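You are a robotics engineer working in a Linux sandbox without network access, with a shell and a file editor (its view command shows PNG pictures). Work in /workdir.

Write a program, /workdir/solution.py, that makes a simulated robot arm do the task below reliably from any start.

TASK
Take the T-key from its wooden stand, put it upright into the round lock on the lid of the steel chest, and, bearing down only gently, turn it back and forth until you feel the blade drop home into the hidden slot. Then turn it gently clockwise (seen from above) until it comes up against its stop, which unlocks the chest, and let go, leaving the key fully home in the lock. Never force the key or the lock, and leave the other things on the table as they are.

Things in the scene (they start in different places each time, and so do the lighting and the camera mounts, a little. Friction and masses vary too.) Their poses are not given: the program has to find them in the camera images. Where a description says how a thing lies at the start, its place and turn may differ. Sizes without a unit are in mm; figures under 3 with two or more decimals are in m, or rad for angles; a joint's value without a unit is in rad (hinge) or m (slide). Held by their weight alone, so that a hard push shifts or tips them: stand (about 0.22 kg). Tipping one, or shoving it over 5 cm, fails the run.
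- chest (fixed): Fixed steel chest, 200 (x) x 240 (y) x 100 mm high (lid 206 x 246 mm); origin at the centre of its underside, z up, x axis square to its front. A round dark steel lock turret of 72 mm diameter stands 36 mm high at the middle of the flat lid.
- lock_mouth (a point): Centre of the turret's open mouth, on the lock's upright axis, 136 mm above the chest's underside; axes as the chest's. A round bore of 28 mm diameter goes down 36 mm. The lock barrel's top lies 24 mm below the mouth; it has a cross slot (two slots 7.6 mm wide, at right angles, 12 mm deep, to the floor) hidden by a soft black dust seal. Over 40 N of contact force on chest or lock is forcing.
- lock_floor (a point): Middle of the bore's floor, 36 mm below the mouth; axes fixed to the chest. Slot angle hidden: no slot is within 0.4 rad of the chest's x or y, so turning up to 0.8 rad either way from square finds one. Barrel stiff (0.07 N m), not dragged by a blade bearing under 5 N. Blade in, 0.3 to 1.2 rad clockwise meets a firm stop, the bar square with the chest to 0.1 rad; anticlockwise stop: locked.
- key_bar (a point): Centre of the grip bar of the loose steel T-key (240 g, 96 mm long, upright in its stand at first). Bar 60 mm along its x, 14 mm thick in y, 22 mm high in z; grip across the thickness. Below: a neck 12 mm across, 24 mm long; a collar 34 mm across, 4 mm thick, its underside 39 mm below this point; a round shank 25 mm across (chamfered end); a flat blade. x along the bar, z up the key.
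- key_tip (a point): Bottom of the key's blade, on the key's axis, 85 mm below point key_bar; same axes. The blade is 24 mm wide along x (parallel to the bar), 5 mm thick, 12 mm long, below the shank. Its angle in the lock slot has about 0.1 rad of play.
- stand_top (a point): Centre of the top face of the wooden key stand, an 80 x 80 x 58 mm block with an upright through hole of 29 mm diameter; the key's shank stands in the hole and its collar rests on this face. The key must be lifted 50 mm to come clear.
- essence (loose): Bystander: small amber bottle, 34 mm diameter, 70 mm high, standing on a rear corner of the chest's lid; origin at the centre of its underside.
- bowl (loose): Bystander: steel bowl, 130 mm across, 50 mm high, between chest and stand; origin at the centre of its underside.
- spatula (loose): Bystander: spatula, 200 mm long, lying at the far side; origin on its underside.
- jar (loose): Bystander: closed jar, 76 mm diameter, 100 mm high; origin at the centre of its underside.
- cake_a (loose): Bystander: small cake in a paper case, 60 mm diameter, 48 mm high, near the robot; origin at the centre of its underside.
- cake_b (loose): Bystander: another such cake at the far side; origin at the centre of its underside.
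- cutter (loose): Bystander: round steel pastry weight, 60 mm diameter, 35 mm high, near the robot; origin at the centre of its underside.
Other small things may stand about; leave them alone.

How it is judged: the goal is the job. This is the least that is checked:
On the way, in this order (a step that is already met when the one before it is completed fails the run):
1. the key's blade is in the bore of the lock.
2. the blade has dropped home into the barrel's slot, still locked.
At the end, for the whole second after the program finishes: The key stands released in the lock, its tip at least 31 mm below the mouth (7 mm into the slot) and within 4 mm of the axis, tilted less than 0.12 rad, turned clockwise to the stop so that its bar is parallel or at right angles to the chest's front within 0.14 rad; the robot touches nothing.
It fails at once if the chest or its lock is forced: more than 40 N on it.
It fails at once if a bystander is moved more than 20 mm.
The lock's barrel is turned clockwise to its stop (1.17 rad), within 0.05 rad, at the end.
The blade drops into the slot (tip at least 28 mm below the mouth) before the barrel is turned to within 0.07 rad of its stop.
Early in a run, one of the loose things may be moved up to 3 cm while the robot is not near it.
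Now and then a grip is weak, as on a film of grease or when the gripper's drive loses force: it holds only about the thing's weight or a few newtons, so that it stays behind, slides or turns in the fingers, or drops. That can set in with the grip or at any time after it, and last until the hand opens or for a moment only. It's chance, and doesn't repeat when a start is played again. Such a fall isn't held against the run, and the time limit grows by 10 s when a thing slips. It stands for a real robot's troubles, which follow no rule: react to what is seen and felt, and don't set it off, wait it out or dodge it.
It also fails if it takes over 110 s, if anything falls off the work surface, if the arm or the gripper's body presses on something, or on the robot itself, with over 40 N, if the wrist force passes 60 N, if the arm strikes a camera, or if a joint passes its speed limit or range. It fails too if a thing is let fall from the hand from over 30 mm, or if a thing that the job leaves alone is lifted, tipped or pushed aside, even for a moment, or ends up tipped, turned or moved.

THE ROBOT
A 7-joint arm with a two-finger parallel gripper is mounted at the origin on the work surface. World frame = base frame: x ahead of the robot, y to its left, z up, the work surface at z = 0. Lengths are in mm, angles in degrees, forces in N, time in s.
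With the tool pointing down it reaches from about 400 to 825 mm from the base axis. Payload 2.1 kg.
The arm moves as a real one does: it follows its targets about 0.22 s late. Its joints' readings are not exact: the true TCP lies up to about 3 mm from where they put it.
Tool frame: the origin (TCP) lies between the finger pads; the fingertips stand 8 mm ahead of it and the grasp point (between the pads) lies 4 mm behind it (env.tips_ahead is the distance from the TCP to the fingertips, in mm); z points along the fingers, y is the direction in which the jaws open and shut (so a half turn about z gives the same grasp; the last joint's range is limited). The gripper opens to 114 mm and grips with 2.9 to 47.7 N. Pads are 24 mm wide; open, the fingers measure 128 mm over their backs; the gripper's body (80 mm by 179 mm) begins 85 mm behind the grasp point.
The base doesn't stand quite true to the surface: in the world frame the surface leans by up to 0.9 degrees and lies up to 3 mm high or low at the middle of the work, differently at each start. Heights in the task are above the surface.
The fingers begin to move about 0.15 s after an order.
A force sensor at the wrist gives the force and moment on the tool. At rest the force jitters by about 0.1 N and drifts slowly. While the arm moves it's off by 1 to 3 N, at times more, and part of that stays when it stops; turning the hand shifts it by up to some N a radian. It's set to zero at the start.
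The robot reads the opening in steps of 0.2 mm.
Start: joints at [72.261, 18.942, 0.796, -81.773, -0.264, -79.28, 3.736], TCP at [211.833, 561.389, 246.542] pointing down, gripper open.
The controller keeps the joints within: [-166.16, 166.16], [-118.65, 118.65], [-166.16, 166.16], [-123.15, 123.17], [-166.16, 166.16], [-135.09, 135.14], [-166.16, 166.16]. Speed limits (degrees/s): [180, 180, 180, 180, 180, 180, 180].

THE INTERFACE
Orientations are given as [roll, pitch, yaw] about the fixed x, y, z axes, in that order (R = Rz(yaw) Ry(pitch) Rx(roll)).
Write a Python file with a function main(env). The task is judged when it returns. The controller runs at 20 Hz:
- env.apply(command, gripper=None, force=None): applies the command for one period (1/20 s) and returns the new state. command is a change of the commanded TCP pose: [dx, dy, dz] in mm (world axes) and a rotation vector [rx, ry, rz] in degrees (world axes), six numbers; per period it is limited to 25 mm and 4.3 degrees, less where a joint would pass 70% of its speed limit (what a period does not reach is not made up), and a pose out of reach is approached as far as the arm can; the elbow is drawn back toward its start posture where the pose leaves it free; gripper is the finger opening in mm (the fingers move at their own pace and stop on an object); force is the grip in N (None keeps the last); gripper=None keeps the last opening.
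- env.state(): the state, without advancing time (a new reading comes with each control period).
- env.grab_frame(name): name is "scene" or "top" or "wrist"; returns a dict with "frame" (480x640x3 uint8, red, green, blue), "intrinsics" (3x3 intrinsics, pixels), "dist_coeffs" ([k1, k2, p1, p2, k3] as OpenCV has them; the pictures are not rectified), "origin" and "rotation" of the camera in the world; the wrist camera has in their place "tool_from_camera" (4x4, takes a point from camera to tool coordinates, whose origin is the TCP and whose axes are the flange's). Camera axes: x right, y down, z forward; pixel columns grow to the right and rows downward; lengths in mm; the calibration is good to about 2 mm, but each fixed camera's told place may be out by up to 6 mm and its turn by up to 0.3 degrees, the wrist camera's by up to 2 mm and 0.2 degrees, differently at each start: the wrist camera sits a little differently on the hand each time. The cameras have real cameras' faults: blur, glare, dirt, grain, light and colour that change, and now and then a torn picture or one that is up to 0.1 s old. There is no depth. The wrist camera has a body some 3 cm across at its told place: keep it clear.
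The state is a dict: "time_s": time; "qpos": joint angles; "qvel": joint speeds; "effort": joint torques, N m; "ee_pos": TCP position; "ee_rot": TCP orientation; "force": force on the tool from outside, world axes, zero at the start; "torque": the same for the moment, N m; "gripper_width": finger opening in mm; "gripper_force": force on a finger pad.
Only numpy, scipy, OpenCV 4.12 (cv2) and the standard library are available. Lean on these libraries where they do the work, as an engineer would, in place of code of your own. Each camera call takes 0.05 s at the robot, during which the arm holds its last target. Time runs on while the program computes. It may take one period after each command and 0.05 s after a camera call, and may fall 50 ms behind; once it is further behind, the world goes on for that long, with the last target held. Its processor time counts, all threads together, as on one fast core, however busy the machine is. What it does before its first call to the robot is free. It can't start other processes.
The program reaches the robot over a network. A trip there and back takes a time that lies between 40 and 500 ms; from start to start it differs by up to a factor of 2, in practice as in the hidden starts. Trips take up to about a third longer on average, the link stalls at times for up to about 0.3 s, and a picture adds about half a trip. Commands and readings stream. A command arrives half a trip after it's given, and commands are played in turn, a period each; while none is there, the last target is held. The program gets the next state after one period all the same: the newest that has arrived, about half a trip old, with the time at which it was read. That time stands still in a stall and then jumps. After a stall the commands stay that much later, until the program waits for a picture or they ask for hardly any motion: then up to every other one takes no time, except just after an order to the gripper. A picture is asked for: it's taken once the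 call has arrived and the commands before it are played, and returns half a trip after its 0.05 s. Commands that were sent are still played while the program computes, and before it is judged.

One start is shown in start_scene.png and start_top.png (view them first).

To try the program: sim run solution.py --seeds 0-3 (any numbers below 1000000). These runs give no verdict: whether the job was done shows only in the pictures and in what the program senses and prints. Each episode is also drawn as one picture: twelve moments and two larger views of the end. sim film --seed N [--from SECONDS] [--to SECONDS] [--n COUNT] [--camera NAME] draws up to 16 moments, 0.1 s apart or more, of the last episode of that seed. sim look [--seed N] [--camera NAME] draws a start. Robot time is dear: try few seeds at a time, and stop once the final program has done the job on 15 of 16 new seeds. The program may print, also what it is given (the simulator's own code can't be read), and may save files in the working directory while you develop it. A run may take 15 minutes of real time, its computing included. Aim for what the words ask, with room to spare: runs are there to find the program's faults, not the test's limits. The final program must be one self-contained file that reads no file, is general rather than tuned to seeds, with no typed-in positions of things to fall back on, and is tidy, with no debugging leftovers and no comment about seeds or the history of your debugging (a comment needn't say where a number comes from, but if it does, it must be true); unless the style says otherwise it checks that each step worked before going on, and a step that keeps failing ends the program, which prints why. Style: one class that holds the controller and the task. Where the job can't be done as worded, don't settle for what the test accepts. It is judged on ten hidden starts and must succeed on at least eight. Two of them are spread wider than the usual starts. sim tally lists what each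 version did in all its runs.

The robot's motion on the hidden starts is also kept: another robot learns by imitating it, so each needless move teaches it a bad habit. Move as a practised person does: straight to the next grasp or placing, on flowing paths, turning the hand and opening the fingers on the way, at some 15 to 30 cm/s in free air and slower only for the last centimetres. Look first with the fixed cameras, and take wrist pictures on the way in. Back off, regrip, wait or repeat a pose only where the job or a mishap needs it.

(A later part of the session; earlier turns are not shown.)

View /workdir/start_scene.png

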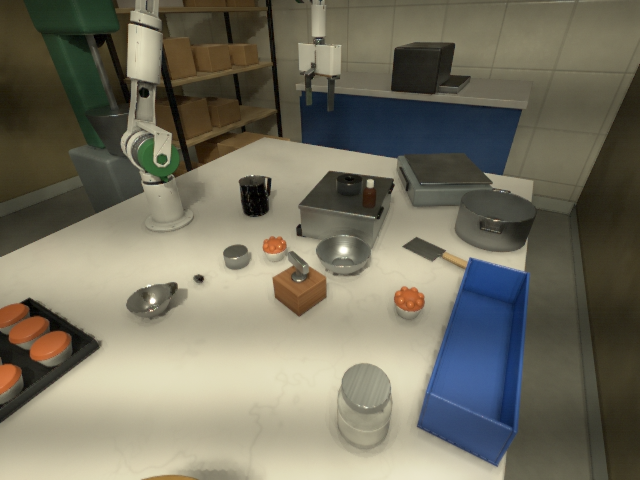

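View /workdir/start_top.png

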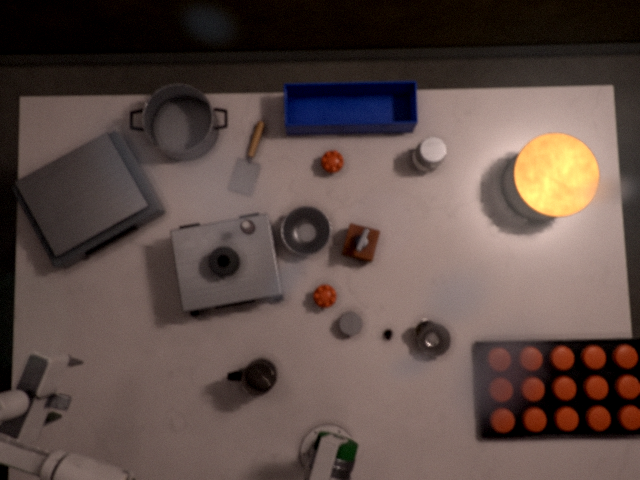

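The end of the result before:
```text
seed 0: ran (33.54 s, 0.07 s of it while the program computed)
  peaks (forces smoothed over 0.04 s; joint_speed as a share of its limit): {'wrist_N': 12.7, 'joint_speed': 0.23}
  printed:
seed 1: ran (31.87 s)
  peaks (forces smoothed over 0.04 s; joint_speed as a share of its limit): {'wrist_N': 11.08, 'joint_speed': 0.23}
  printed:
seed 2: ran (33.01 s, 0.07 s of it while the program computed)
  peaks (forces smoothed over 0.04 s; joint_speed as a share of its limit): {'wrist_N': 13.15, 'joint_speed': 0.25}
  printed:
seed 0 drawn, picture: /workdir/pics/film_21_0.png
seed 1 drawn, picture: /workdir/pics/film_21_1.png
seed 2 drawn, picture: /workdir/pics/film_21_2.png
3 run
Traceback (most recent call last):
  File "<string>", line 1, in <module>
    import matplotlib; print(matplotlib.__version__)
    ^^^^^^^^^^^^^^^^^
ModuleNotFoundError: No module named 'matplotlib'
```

```bash
cd /workdir; cat > dev/plot.py <<'E'
import numpy as np, cv2
def plot(fn,t,panels,tags=None,W=1800,H=200):
    im=np.full((H*len(panels),W,3),255,np.uint8); cols=[(0,0,220),(0,150,0),(220,0,0),(0,0,0)]
    t=np.asarray(t); X=lambda x:(60+(x-t[0])/(t[-1]-t[0])*(W-70))
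    for i,(name,y) in enumerate(panels):
        y=np.asarray(y,float).reshape(len(t),-1); lo,hi=y.min(),y.max()+1e-9
        Y=lambda v:(i*H+H-8-(v-lo)/(hi-lo)*(H-24))
        st=10**np.floor(np.log10((hi-lo)/2)); st*= 5 if (hi-lo)/st>14 else 2 if (hi-lo)/st>7 else 1
        for g in np.arange(np.ceil(lo/st)*st,hi,st):
            cv2.line(im,(60,int(Y(g))),(W,int(Y(g))),(225,225,225)); cv2.putText(im,'%g'%round(g,4),(2,int(Y(g))+4),0,.4,(0,0,0))
        for s in range(int(t[0])+1,int(t[-1])+1):
            cv2.line(im,(int(X(s)),i*H),(int(X(s)),i*H+H),(235,235,235))
            if i==len(panels)-1: cv2.putText(im,str(s),(int(X(s)),i*H+H-2),0,.4,(0,0,0))
        for k in range(y.shape[1]): cv2.polylines(im,[np.c_[X(t),Y(y[:,k])].astype(np.int32)],False,cols[k%4],1,cv2.LINE_AA)
        cv2.putText(im,name,(64,i*H+12),0,.5,(0,0,0)); cv2.line(im,(0,i*H),(W,i*H),(0,0,0))
    if tags is not None:
        n=0
        for j in range(len(t)):
            if j==0 or tags[j]!=tags[j-1]:
                n+=1; cv2.line(im,(int(X(t[j])),0),(int(X(t[j])),len(im)),(200,120,200)); cv2.putText(im,tags[j],(int(X(t[j])),28+12*(n%3)),0,.45,(150,0,150))
    cv2.imwrite(fn,im)
E
cat > dev/a1.py <<'E'
import sys; sys.path.insert(0,'dev')
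from plot import *; import pickle
rows=[]
for s in range(3):
    d=pickle.load(open(f'data/p{s}.pkl','rb')); L=d['log']; g=lambda k:np.array([l[k] for l in L])
    rows.append([f['frame'][100:380,150:470,::-1] for _,f,_ in d['pics']])
    e=g('ee_pos')-g('cp')
    plot(f'pics/l{s}.png',g('time_s'),[('F',g('force')),('T',g('torque')),('err',np.clip(e,-4,4)),('z',np.clip(np.c_[g('ee_pos')[:,2],g('cp')[:,2]],0,120)),('yaw',np.c_[g('ee_rot')[:,2],g('cr')[:,2]]),('rp',np.c_[g('ee_rot')[:,0]%360-180,g('ee_rot')[:,1]]),('w',g('gripper_width'))],g('tag'))
    print([st['ee_pos'].round(1).tolist() for _,_,st in d['pics']])
cv2.imwrite('pics/w.png',np.vstack([np.hstack(r) for r in rows]))
E
python3 dev/a1.py
```

View /workdir/pics/w.png

View /workdir/pics/l0.png

View /workdir/pics/l1.png

```text
[[565.6, 193.0, 233.5], [565.3, 191.2, 173.9], [565.3, 191.2, 139.4], [561.0, -186.6, 273.7], [589.4, -196.1, 249.4], [587.4, -195.8, 249.8]]
[[608.9, -122.0, 228.7], [608.3, -122.5, 168.3], [608.3, -122.5, 134.3], [564.7, 179.1, 270.3], [593.8, 187.5, 245.4], [592.6, 187.1, 245.2]]
[[589.1, 169.9, 229.3], [588.5, 167.9, 168.2], [588.6, 167.9, 134.4], [414.1, -293.3, 269.8], [442.5, -302.5, 245.1], [441.3, -302.3, 245.3]]
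```

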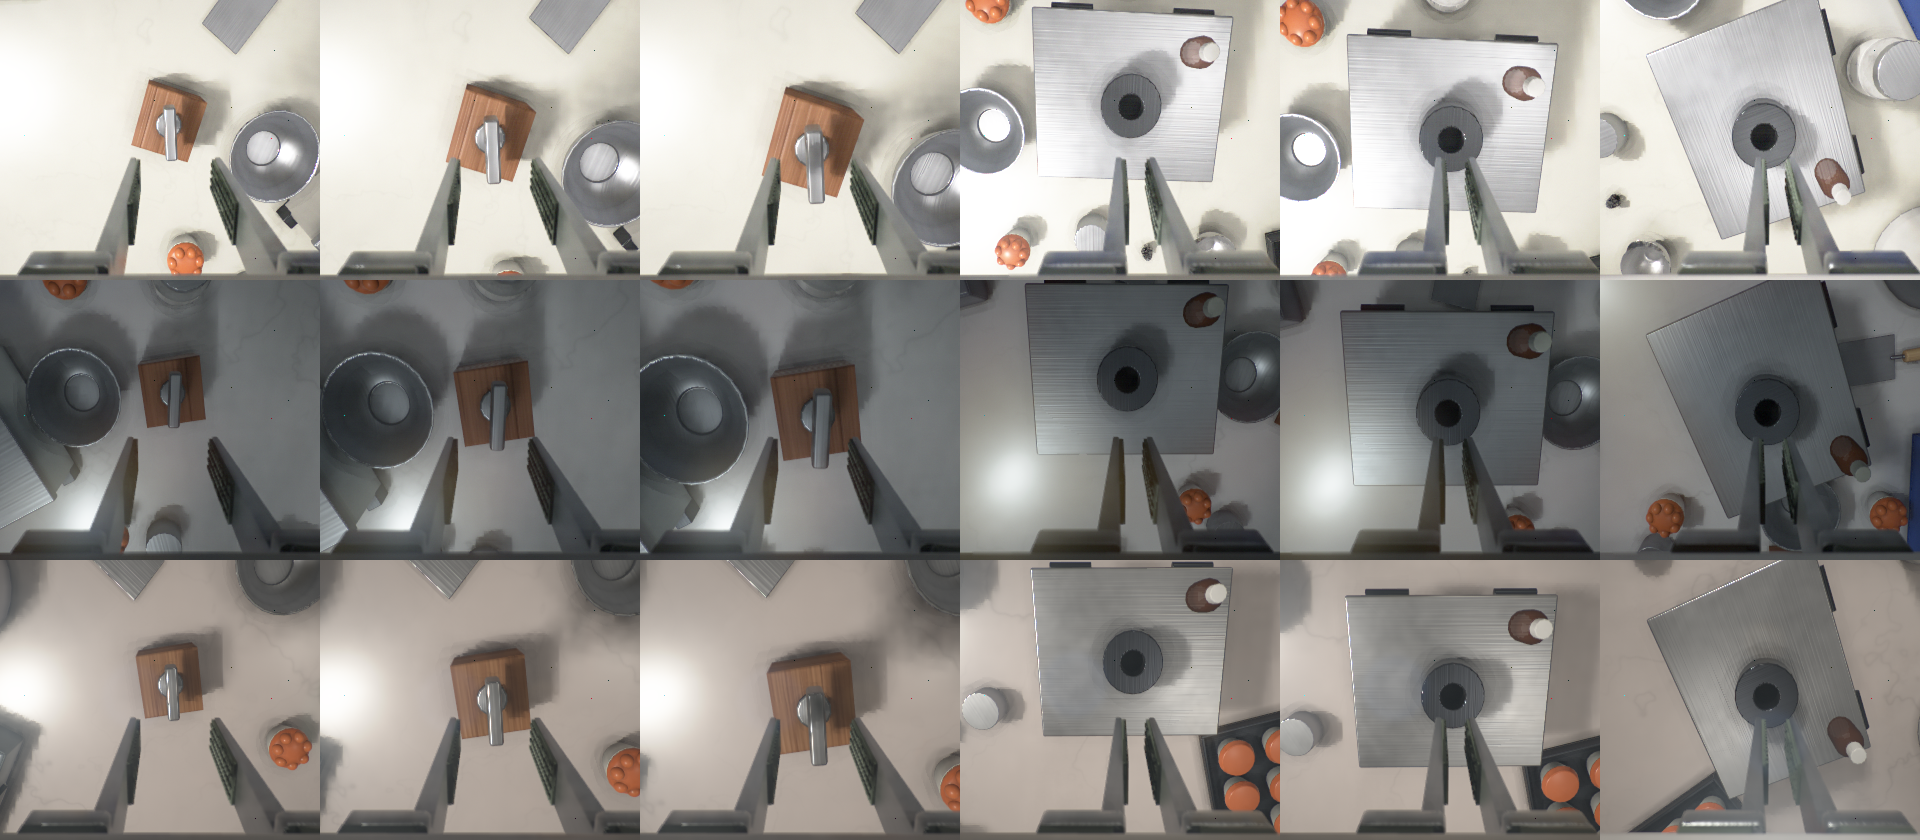

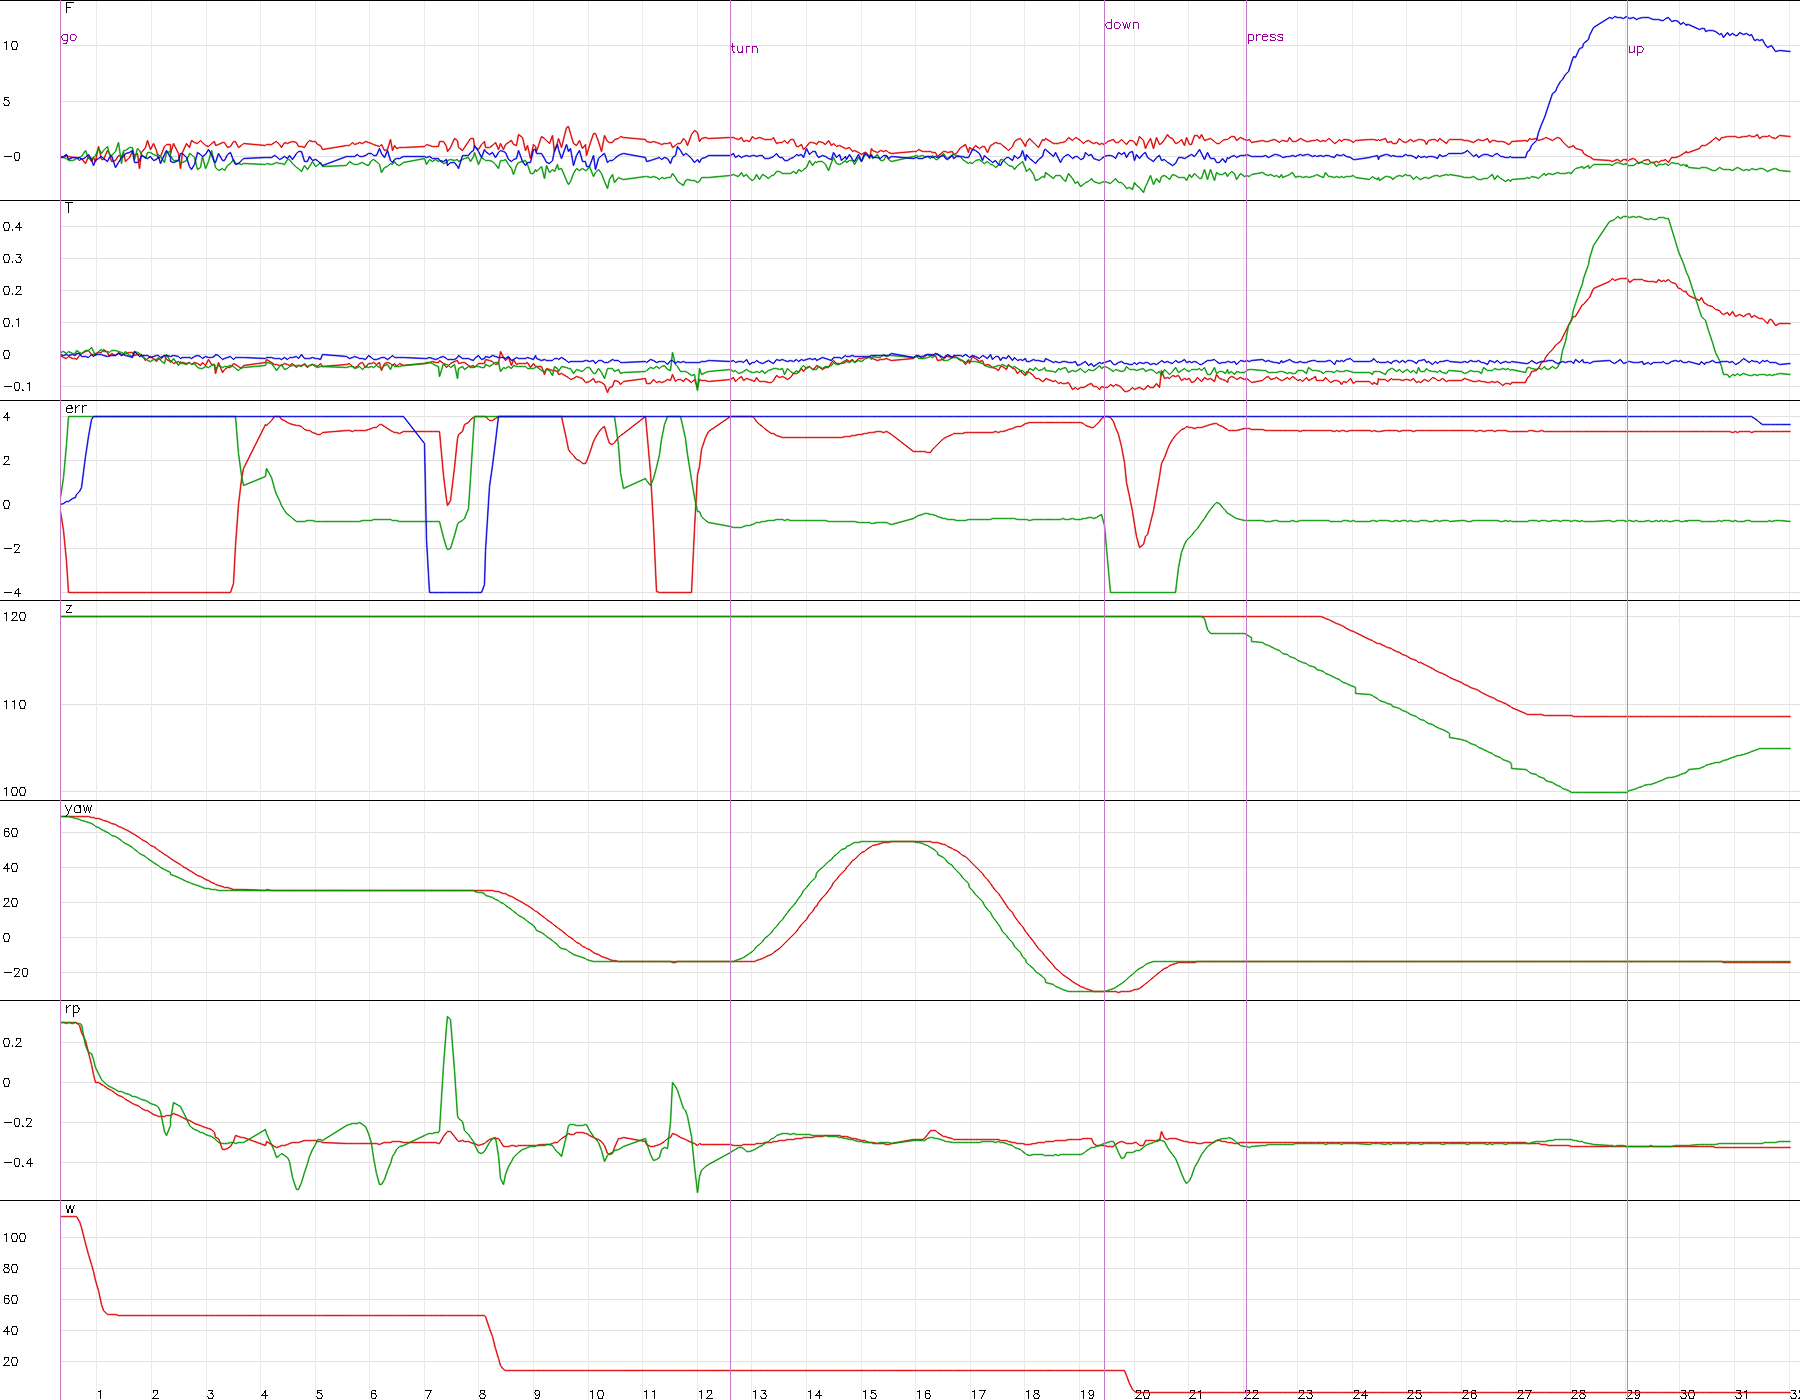

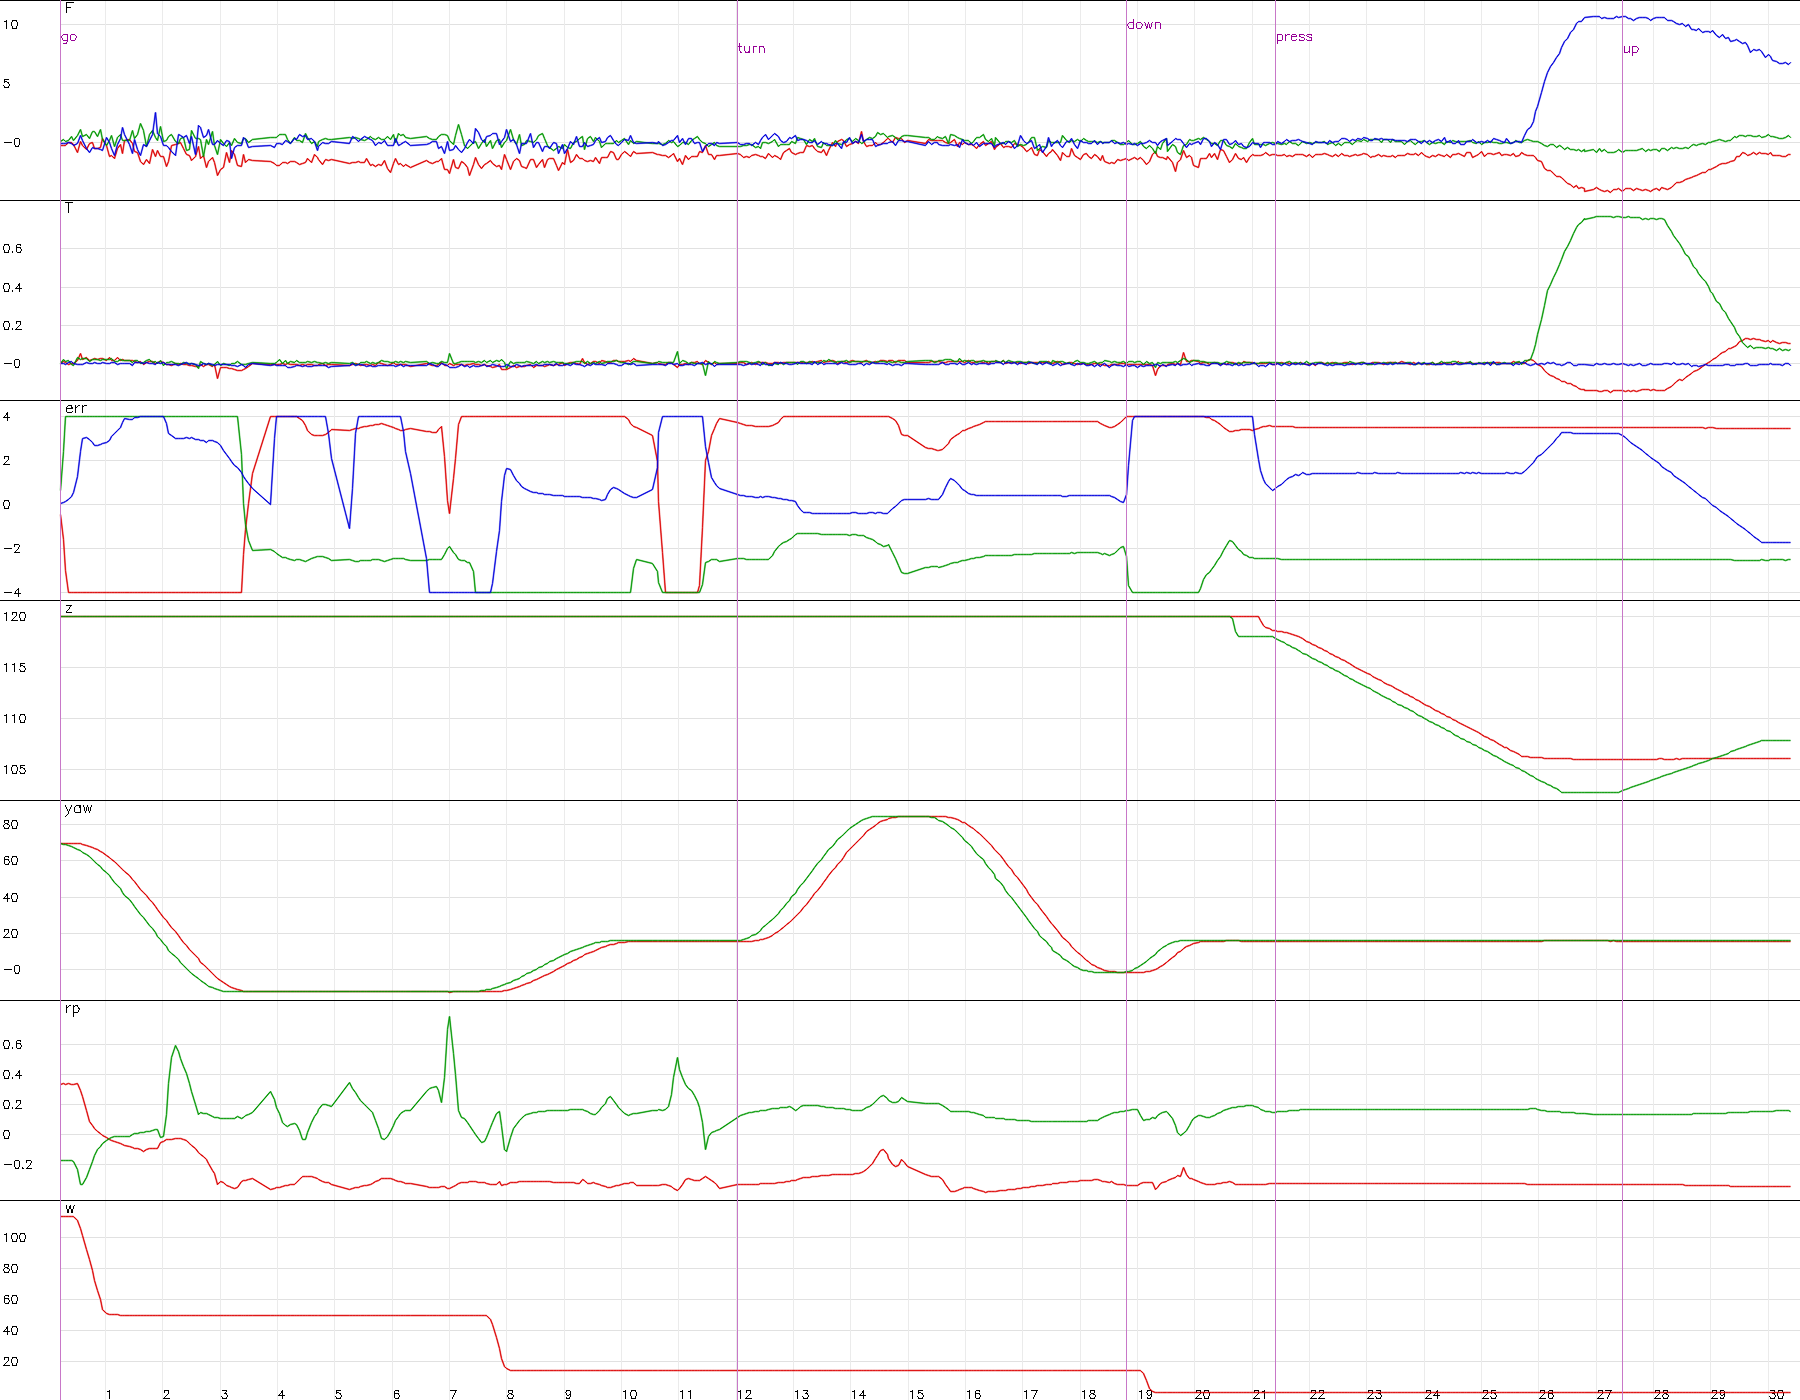

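```bash
cd /workdir; python3 - <<'E'
import pickle,numpy as np
np.set_printoptions(suppress=True,linewidth=200,precision=2)
for s in (1,2):
    L=pickle.load(open(f'data/p{s}.pkl','rb'))['log']
    i0=next(i for i,l in enumerate(L) if l['tag']=='press' and l['force'][2]>1)-9
    print(s,L[0]['ee_pos'])
    for l in L[i0::3]: print(round(l['time_s'],2),l['tag'],round(l['cp'][2],2),l['ee_pos'],l['force'],l['effort'])
    t=np.array([l['time_s'] for l in L]); print(np.unique(np.diff(t).round(2),return_counts=True))
E
```

```text
1 [208.19 563.99 246.24]
25.35 press 106.0 [564.56 252.01 107.4 ] [-1.05 -0.09  0.1 ] [  1.17 -17.09  -2.03   7.39  -0.1    0.25  -0.06]
25.5 press 105.55 [564.56 252.   106.94] [-1.08 -0.04 -0.03] [  1.18 -17.09  -2.03   7.39  -0.1    0.25  -0.05]
25.66 press 105.1 [564.56 252.01 106.48] [-1.09  0.03  0.08] [  1.17 -17.1   -2.03   7.38  -0.1    0.25  -0.05]
25.81 press 104.65 [564.56 252.   106.26] [-1.07  0.28  1.11] [  1.15 -16.62  -2.02   7.02  -0.1    0.27  -0.05]
25.94 press 104.2 [564.57 252.   106.22] [-1.25  0.15  2.67] [  1.12 -15.95  -2.     6.69  -0.09   0.39  -0.06]
26.11 press 103.75 [564.57 252.01 106.16] [-2.16 -0.2   5.18] [  1.01 -14.47  -1.93   6.12  -0.09   0.71  -0.02]
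26.26 press 103.3 [564.57 252.   106.12] [-2.59 -0.16  6.82] [  0.95 -13.59  -1.89   5.76  -0.09   0.92  -0.01]
26.4 press 102.85 [564.57 252.01 106.1 ] [-2.92 -0.27  8.04] [  0.92 -13.    -1.86   5.53  -0.1    1.08  -0.01]
26.55 press 102.85 [564.57 252.01 106.08] [-3.55 -0.58  9.35] [  0.86 -12.37  -1.82   5.29  -0.09   1.24  -0.02]
26.7 press 102.85 [564.56 252.   106.06] [-3.84 -0.56 10.25] [  0.83 -11.87  -1.79   5.11  -0.09   1.37  -0.02]
26.8 press 102.85 [564.57 252.01 106.06] [-4.09 -0.75 10.62] [  0.82 -11.77  -1.79   5.07  -0.09   1.42  -0.01]
27.0 press 102.85 [564.56 252.01 106.05] [-3.8  -0.79 10.72] [  0.82 -11.72  -1.79   5.05  -0.1    1.44  -0.01]
27.14 press 102.85 [564.57 252.   106.05] [-4.07 -0.58 10.56] [  0.82 -11.7   -1.78   5.05  -0.09   1.43  -0.03]
27.31 press 102.85 [564.57 252.01 106.06] [-3.96 -0.78 10.49] [  0.82 -11.68  -1.78   5.06  -0.1    1.44  -0.02]
27.46 up 102.95 [564.57 252.01 106.06] [-4.09 -0.79 10.66] [  0.82 -11.66  -1.78   5.07  -0.09   1.44  -0.03]
27.61 up 103.25 [564.57 252.01 106.06] [-3.85 -0.67 10.53] [  0.82 -11.66  -1.79   5.07  -0.09   1.43  -0.03]
27.75 up 103.55 [564.57 252.01 106.06] [-3.95 -0.6  10.56] [  0.83 -11.91  -1.78   5.18  -0.09   1.35  -0.03]
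27.91 up 103.85 [564.56 252.01 106.06] [-4.01 -0.58 10.51] [  0.83 -12.36  -1.79   5.4   -0.1    1.16  -0.03]
28.06 up 104.15 [564.57 252.   106.06] [-3.87 -0.53 10.56] [  0.83 -12.82  -1.79   5.63  -0.1    0.94  -0.04]
28.19 up 104.45 [564.57 252.01 106.06] [-3.87 -0.51 10.57] [  0.83 -13.23  -1.79   5.83  -0.09   0.73  -0.03]
28.35 up 104.75 [564.56 252.   106.06] [-3.56 -0.45 10.29] [  0.84 -13.71  -1.81   6.08  -0.09   0.64  -0.04]
28.51 up 105.05 [564.56 252.01 106.07] [-3.24 -0.47 10.08] [  0.84 -14.21  -1.82   6.33  -0.08   0.53  -0.04]
28.66 up 105.35 [564.56 251.99 106.07] [-2.9  -0.26  9.59] [  0.85 -14.65  -1.83   6.56  -0.08   0.43  -0.04]
28.79 up 105.65 [564.55 252.   106.07] [-2.64 -0.12  9.65] [  0.85 -15.05  -1.83   6.76  -0.07   0.33  -0.04]
28.96 up 105.95 [564.55 251.99 106.08] [-2.22  0.05  9.45] [  0.86 -15.57  -1.83   7.02  -0.07   0.21  -0.04]
29.11 up 106.25 [564.54 252.   106.07] [-2.03  0.17  9.11] [  0.86 -16.04  -1.85   7.25  -0.06   0.11  -0.04]
29.26 up 106.55 [564.54 251.99 106.08] [-1.75  0.16  8.85] [  0.87 -16.5   -1.85   7.49  -0.06   0.    -0.04]
29.41 up 106.85 [564.53 251.98 106.07] [-1.51  0.53  8.65] [  0.87 -16.96  -1.86   7.72  -0.05  -0.1   -0.05]
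29.56 up 107.15 [564.53 251.98 106.08] [-0.85  0.65  8.44] [  0.87 -17.43  -1.86   7.96  -0.05  -0.21  -0.05]
29.7 up 107.45 [564.53 251.98 106.1 ] [-0.97  0.62  7.61] [  0.88 -17.87  -1.87   8.06  -0.05  -0.26  -0.05]
29.86 up 107.75 [564.53 251.98 106.1 ] [-0.85  0.63  7.89] [  0.88 -18.36  -1.86   8.34  -0.04  -0.26  -0.05]
30.01 up 107.85 [564.53 251.98 106.1 ] [-0.95  0.67  7.46] [  0.88 -18.82  -1.87   8.49  -0.04  -0.25  -0.04]
30.15 up 107.85 [564.54 251.99 106.12] [-1.08  0.49  6.9 ] [  0.88 -19.23  -1.87   8.61  -0.04  -0.26  -0.05]
30.31 up 107.85 [564.54 251.98 106.11] [-1.13  0.44  6.81] [  0.89 -19.35  -1.88   8.71  -0.04  -0.26  -0.05]
(array([0.  , 0.01, 0.02, 0.03, 0.04, 0.05, 0.06, 0.07, 0.08, 0.15, 0.28, 0.29, 0.31, 0.32, 0.33]), array([  1,   1,   6,  45, 111, 248,  97,  49,   7,   1,   1,   1,   1,   2,   1]))
2 [210.18 563.43 246.43]
26.54 press 103.75 [ 448.91 -231.68  105.17] [-0.73 -0.66 -0.2 ] [  1.15 -12.04  -1.82   6.9   -0.08   0.23  -0.06]
26.68 press 103.3 [ 448.91 -231.69  104.79] [-0.6  -0.68 -0.  ] [  1.15 -12.07  -1.83   6.91  -0.09   0.23  -0.05]
26.85 press 102.85 [ 448.92 -231.69  104.37] [-0.49 -0.85  0.17] [  1.15 -12.04  -1.83   6.9   -0.09   0.24  -0.05]
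26.98 press 102.4 [ 448.91 -231.69  104.23] [-0.79 -0.54  1.27] [  1.12 -11.47  -1.82   6.54  -0.07   0.26  -0.06]
27.13 press 101.95 [ 448.91 -231.68  104.2 ] [-0.67 -0.62  3.1 ] [  1.08 -10.69  -1.82   5.91  -0.06   0.27  -0.05]
27.29 press 101.5 [ 448.91 -231.69  104.16] [-0.63 -0.38  5.86] [ 1.03 -9.61 -1.8   4.94 -0.02  0.26 -0.05]
27.44 press 101.05 [ 448.9  -231.69  104.14] [-0.71 -0.46  7.16] [ 0.98 -8.9  -1.79  4.6  -0.01  0.26 -0.07]
27.6 press 100.75 [ 448.91 -231.69  104.12] [-1.14 -0.08  9.04] [ 0.94 -8.2  -1.75  4.24 -0.01  0.48 -0.05]
27.75 press 100.75 [ 448.91 -231.68  104.1 ] [-1.57  0.43 10.64] [ 0.9  -7.55 -1.7   3.9  -0.    0.69 -0.05]
27.88 press 100.75 [ 448.91 -231.68  104.08] [-2.1   0.57 12.05] [ 0.85 -6.98 -1.66  3.6  -0.01  0.88 -0.05]
28.03 press 100.75 [ 448.91 -231.69  104.08] [-2.27  0.8  12.69] [ 0.84 -6.68 -1.64  3.49 -0.01  1.   -0.05]
28.18 press 100.75 [ 448.9  -231.69  104.07] [-2.38  0.85 13.06] [ 0.83 -6.62 -1.63  3.46 -0.01  1.03 -0.05]
28.34 press 100.75 [ 448.91 -231.68  104.07] [-2.32  0.83 13.06] [ 0.84 -6.59 -1.63  3.47 -0.01  1.03 -0.05]
28.5 press 100.75 [ 448.91 -231.69  104.08] [-2.41  0.95 13.22] [ 0.84 -6.57 -1.64  3.48 -0.01  1.03 -0.05]
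28.62 up 100.95 [ 448.91 -231.69  104.08] [-2.23  0.87 13.07] [ 0.84 -6.56 -1.64  3.49 -0.01  1.03 -0.05]
28.79 up 101.25 [ 448.91 -231.69  104.08] [-2.3   0.98 13.21] [ 0.83 -6.59 -1.64  3.52 -0.01  1.02 -0.05]
28.95 up 101.55 [ 448.91 -231.69  104.08] [-2.32  0.82 13.14] [ 0.83 -7.01 -1.64  3.68 -0.01  0.88 -0.05]
29.08 up 101.85 [ 448.9  -231.69  104.08] [-2.27  0.7  13.17] [ 0.83 -7.49 -1.64  3.89 -0.01  0.68 -0.05]
29.24 up 102.15 [ 448.91 -231.69  104.08] [-2.47  0.89 12.98] [ 0.84 -8.08 -1.65  4.14 -0.    0.42 -0.04]
29.39 up 102.45 [ 448.91 -231.69  104.08] [-2.05  0.64 12.52] [ 0.84 -8.63 -1.67  4.38 -0.01  0.29 -0.05]
29.55 up 102.75 [ 448.9  -231.67  104.08] [-1.51  0.51 12.25] [ 0.85 -9.23 -1.69  4.65 -0.01  0.16 -0.05]
29.68 up 103.05 [ 448.9  -231.68  104.09] [-1.39  0.3  11.71] [ 0.87 -9.74 -1.71  4.86 -0.02  0.05 -0.05]
29.85 up 103.35 [ 448.9  -231.68  104.09] [-0.93  0.28 11.54] [  0.89 -10.37  -1.74   5.14  -0.03  -0.09  -0.04]
29.98 up 103.65 [ 448.89 -231.68  104.09] [-0.53 -0.16 11.  ] [  0.89 -10.87  -1.76   5.36  -0.03  -0.19  -0.04]
30.13 up 103.95 [ 448.89 -231.68  104.09] [-0.37 -0.33 10.99] [  0.9  -11.44  -1.77   5.6   -0.04  -0.26  -0.05]
30.26 up 104.25 [ 448.89 -231.68  104.09] [-0.45 -0.11 10.81] [  0.9  -11.91  -1.77   5.81  -0.04  -0.26  -0.05]
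30.43 up 104.55 [ 448.9  -231.68  104.1 ] [-0.59 -0.13 11.01] [  0.9  -12.57  -1.77   6.1   -0.04  -0.26  -0.04]
30.6 up 104.85 [ 448.89 -231.68  104.09] [-0.39 -0.12 10.88] [  0.9  -13.2   -1.78   6.37  -0.06  -0.25  -0.04]
30.63 up 105.15 [ 448.9  -231.67  104.09] [-0.78 -0.18 10.83] [  0.9  -13.33  -1.78   6.42  -0.06  -0.26  -0.04]
30.87 up 105.45 [ 448.89 -231.68  104.1 ] [-0.58 -0.27 10.34] [  0.92 -14.13  -1.78   6.7   -0.06  -0.26  -0.04]
31.02 up 105.75 [ 448.9  -231.68  104.11] [-0.58 -0.47 10.27] [  0.92 -14.31  -1.78   6.8   -0.07  -0.27  -0.04]
31.2 up 105.75 [ 448.9  -231.68  104.12] [-0.54 -0.35  9.39] [  0.93 -15.29  -1.78   7.04  -0.08  -0.26  -0.03]
31.34 up 105.75 [ 448.9  -231.69  104.13] [-0.55 -0.43  8.39] [  0.98 -15.54  -1.81   7.31  -0.08  -0.26  -0.04]
31.49 up 105.75 [ 448.9  -231.68  104.14] [-0.67 -0.42  8.16] [  0.99 -15.67  -1.83   7.39  -0.09  -0.26  -0.03]
(array([0.  , 0.01, 0.02, 0.03, 0.04, 0.05, 0.06, 0.07, 0.08, 0.09, 0.1 , 0.12, 0.13, 0.14, 0.16, 0.17, 0.18, 0.23, 0.33, 0.35, 0.39, 0.44]), array([ 16,   4,  17,  63, 114, 170, 109,  59,  15,   5,   1,   1,   1,   1,   1,   1,   1,   1,   3,   1,   1,   1]))
```

```bash
cd /workdir; python3 - <<'E'
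import pickle,numpy as np,cv2
Z=lambda im,k:cv2.resize(im[:,:,::-1],None,fx=k,fy=k,interpolation=cv2.INTER_CUBIC)
r1=[];r2=[]
for s in range(3):
    d=pickle.load(open(f'data/p{s}.pkl','rb'))
    r1.append(Z(d['pics'][2][1]['frame'][180:310,260:388],5)); r2.append(Z(d['pics'][3][1]['frame'][160:290,260:388],5))
cv2.imwrite('pics/z.png',np.vstack([np.hstack(r1),np.hstack(r2)]))
ims=[pickle.load(open(f'data/s{i}.pkl','rb'))['wrist']['frame'] for i in range(16)]
cv2.imwrite('pics/f.png',np.vstack([np.hstack([Z(ims[r*2+c][240:390,130:530],2.4) for c in range(2)]) for r in range(4)]))
E
```

View /workdir/pics/z.png

View /workdir/pics/f.png

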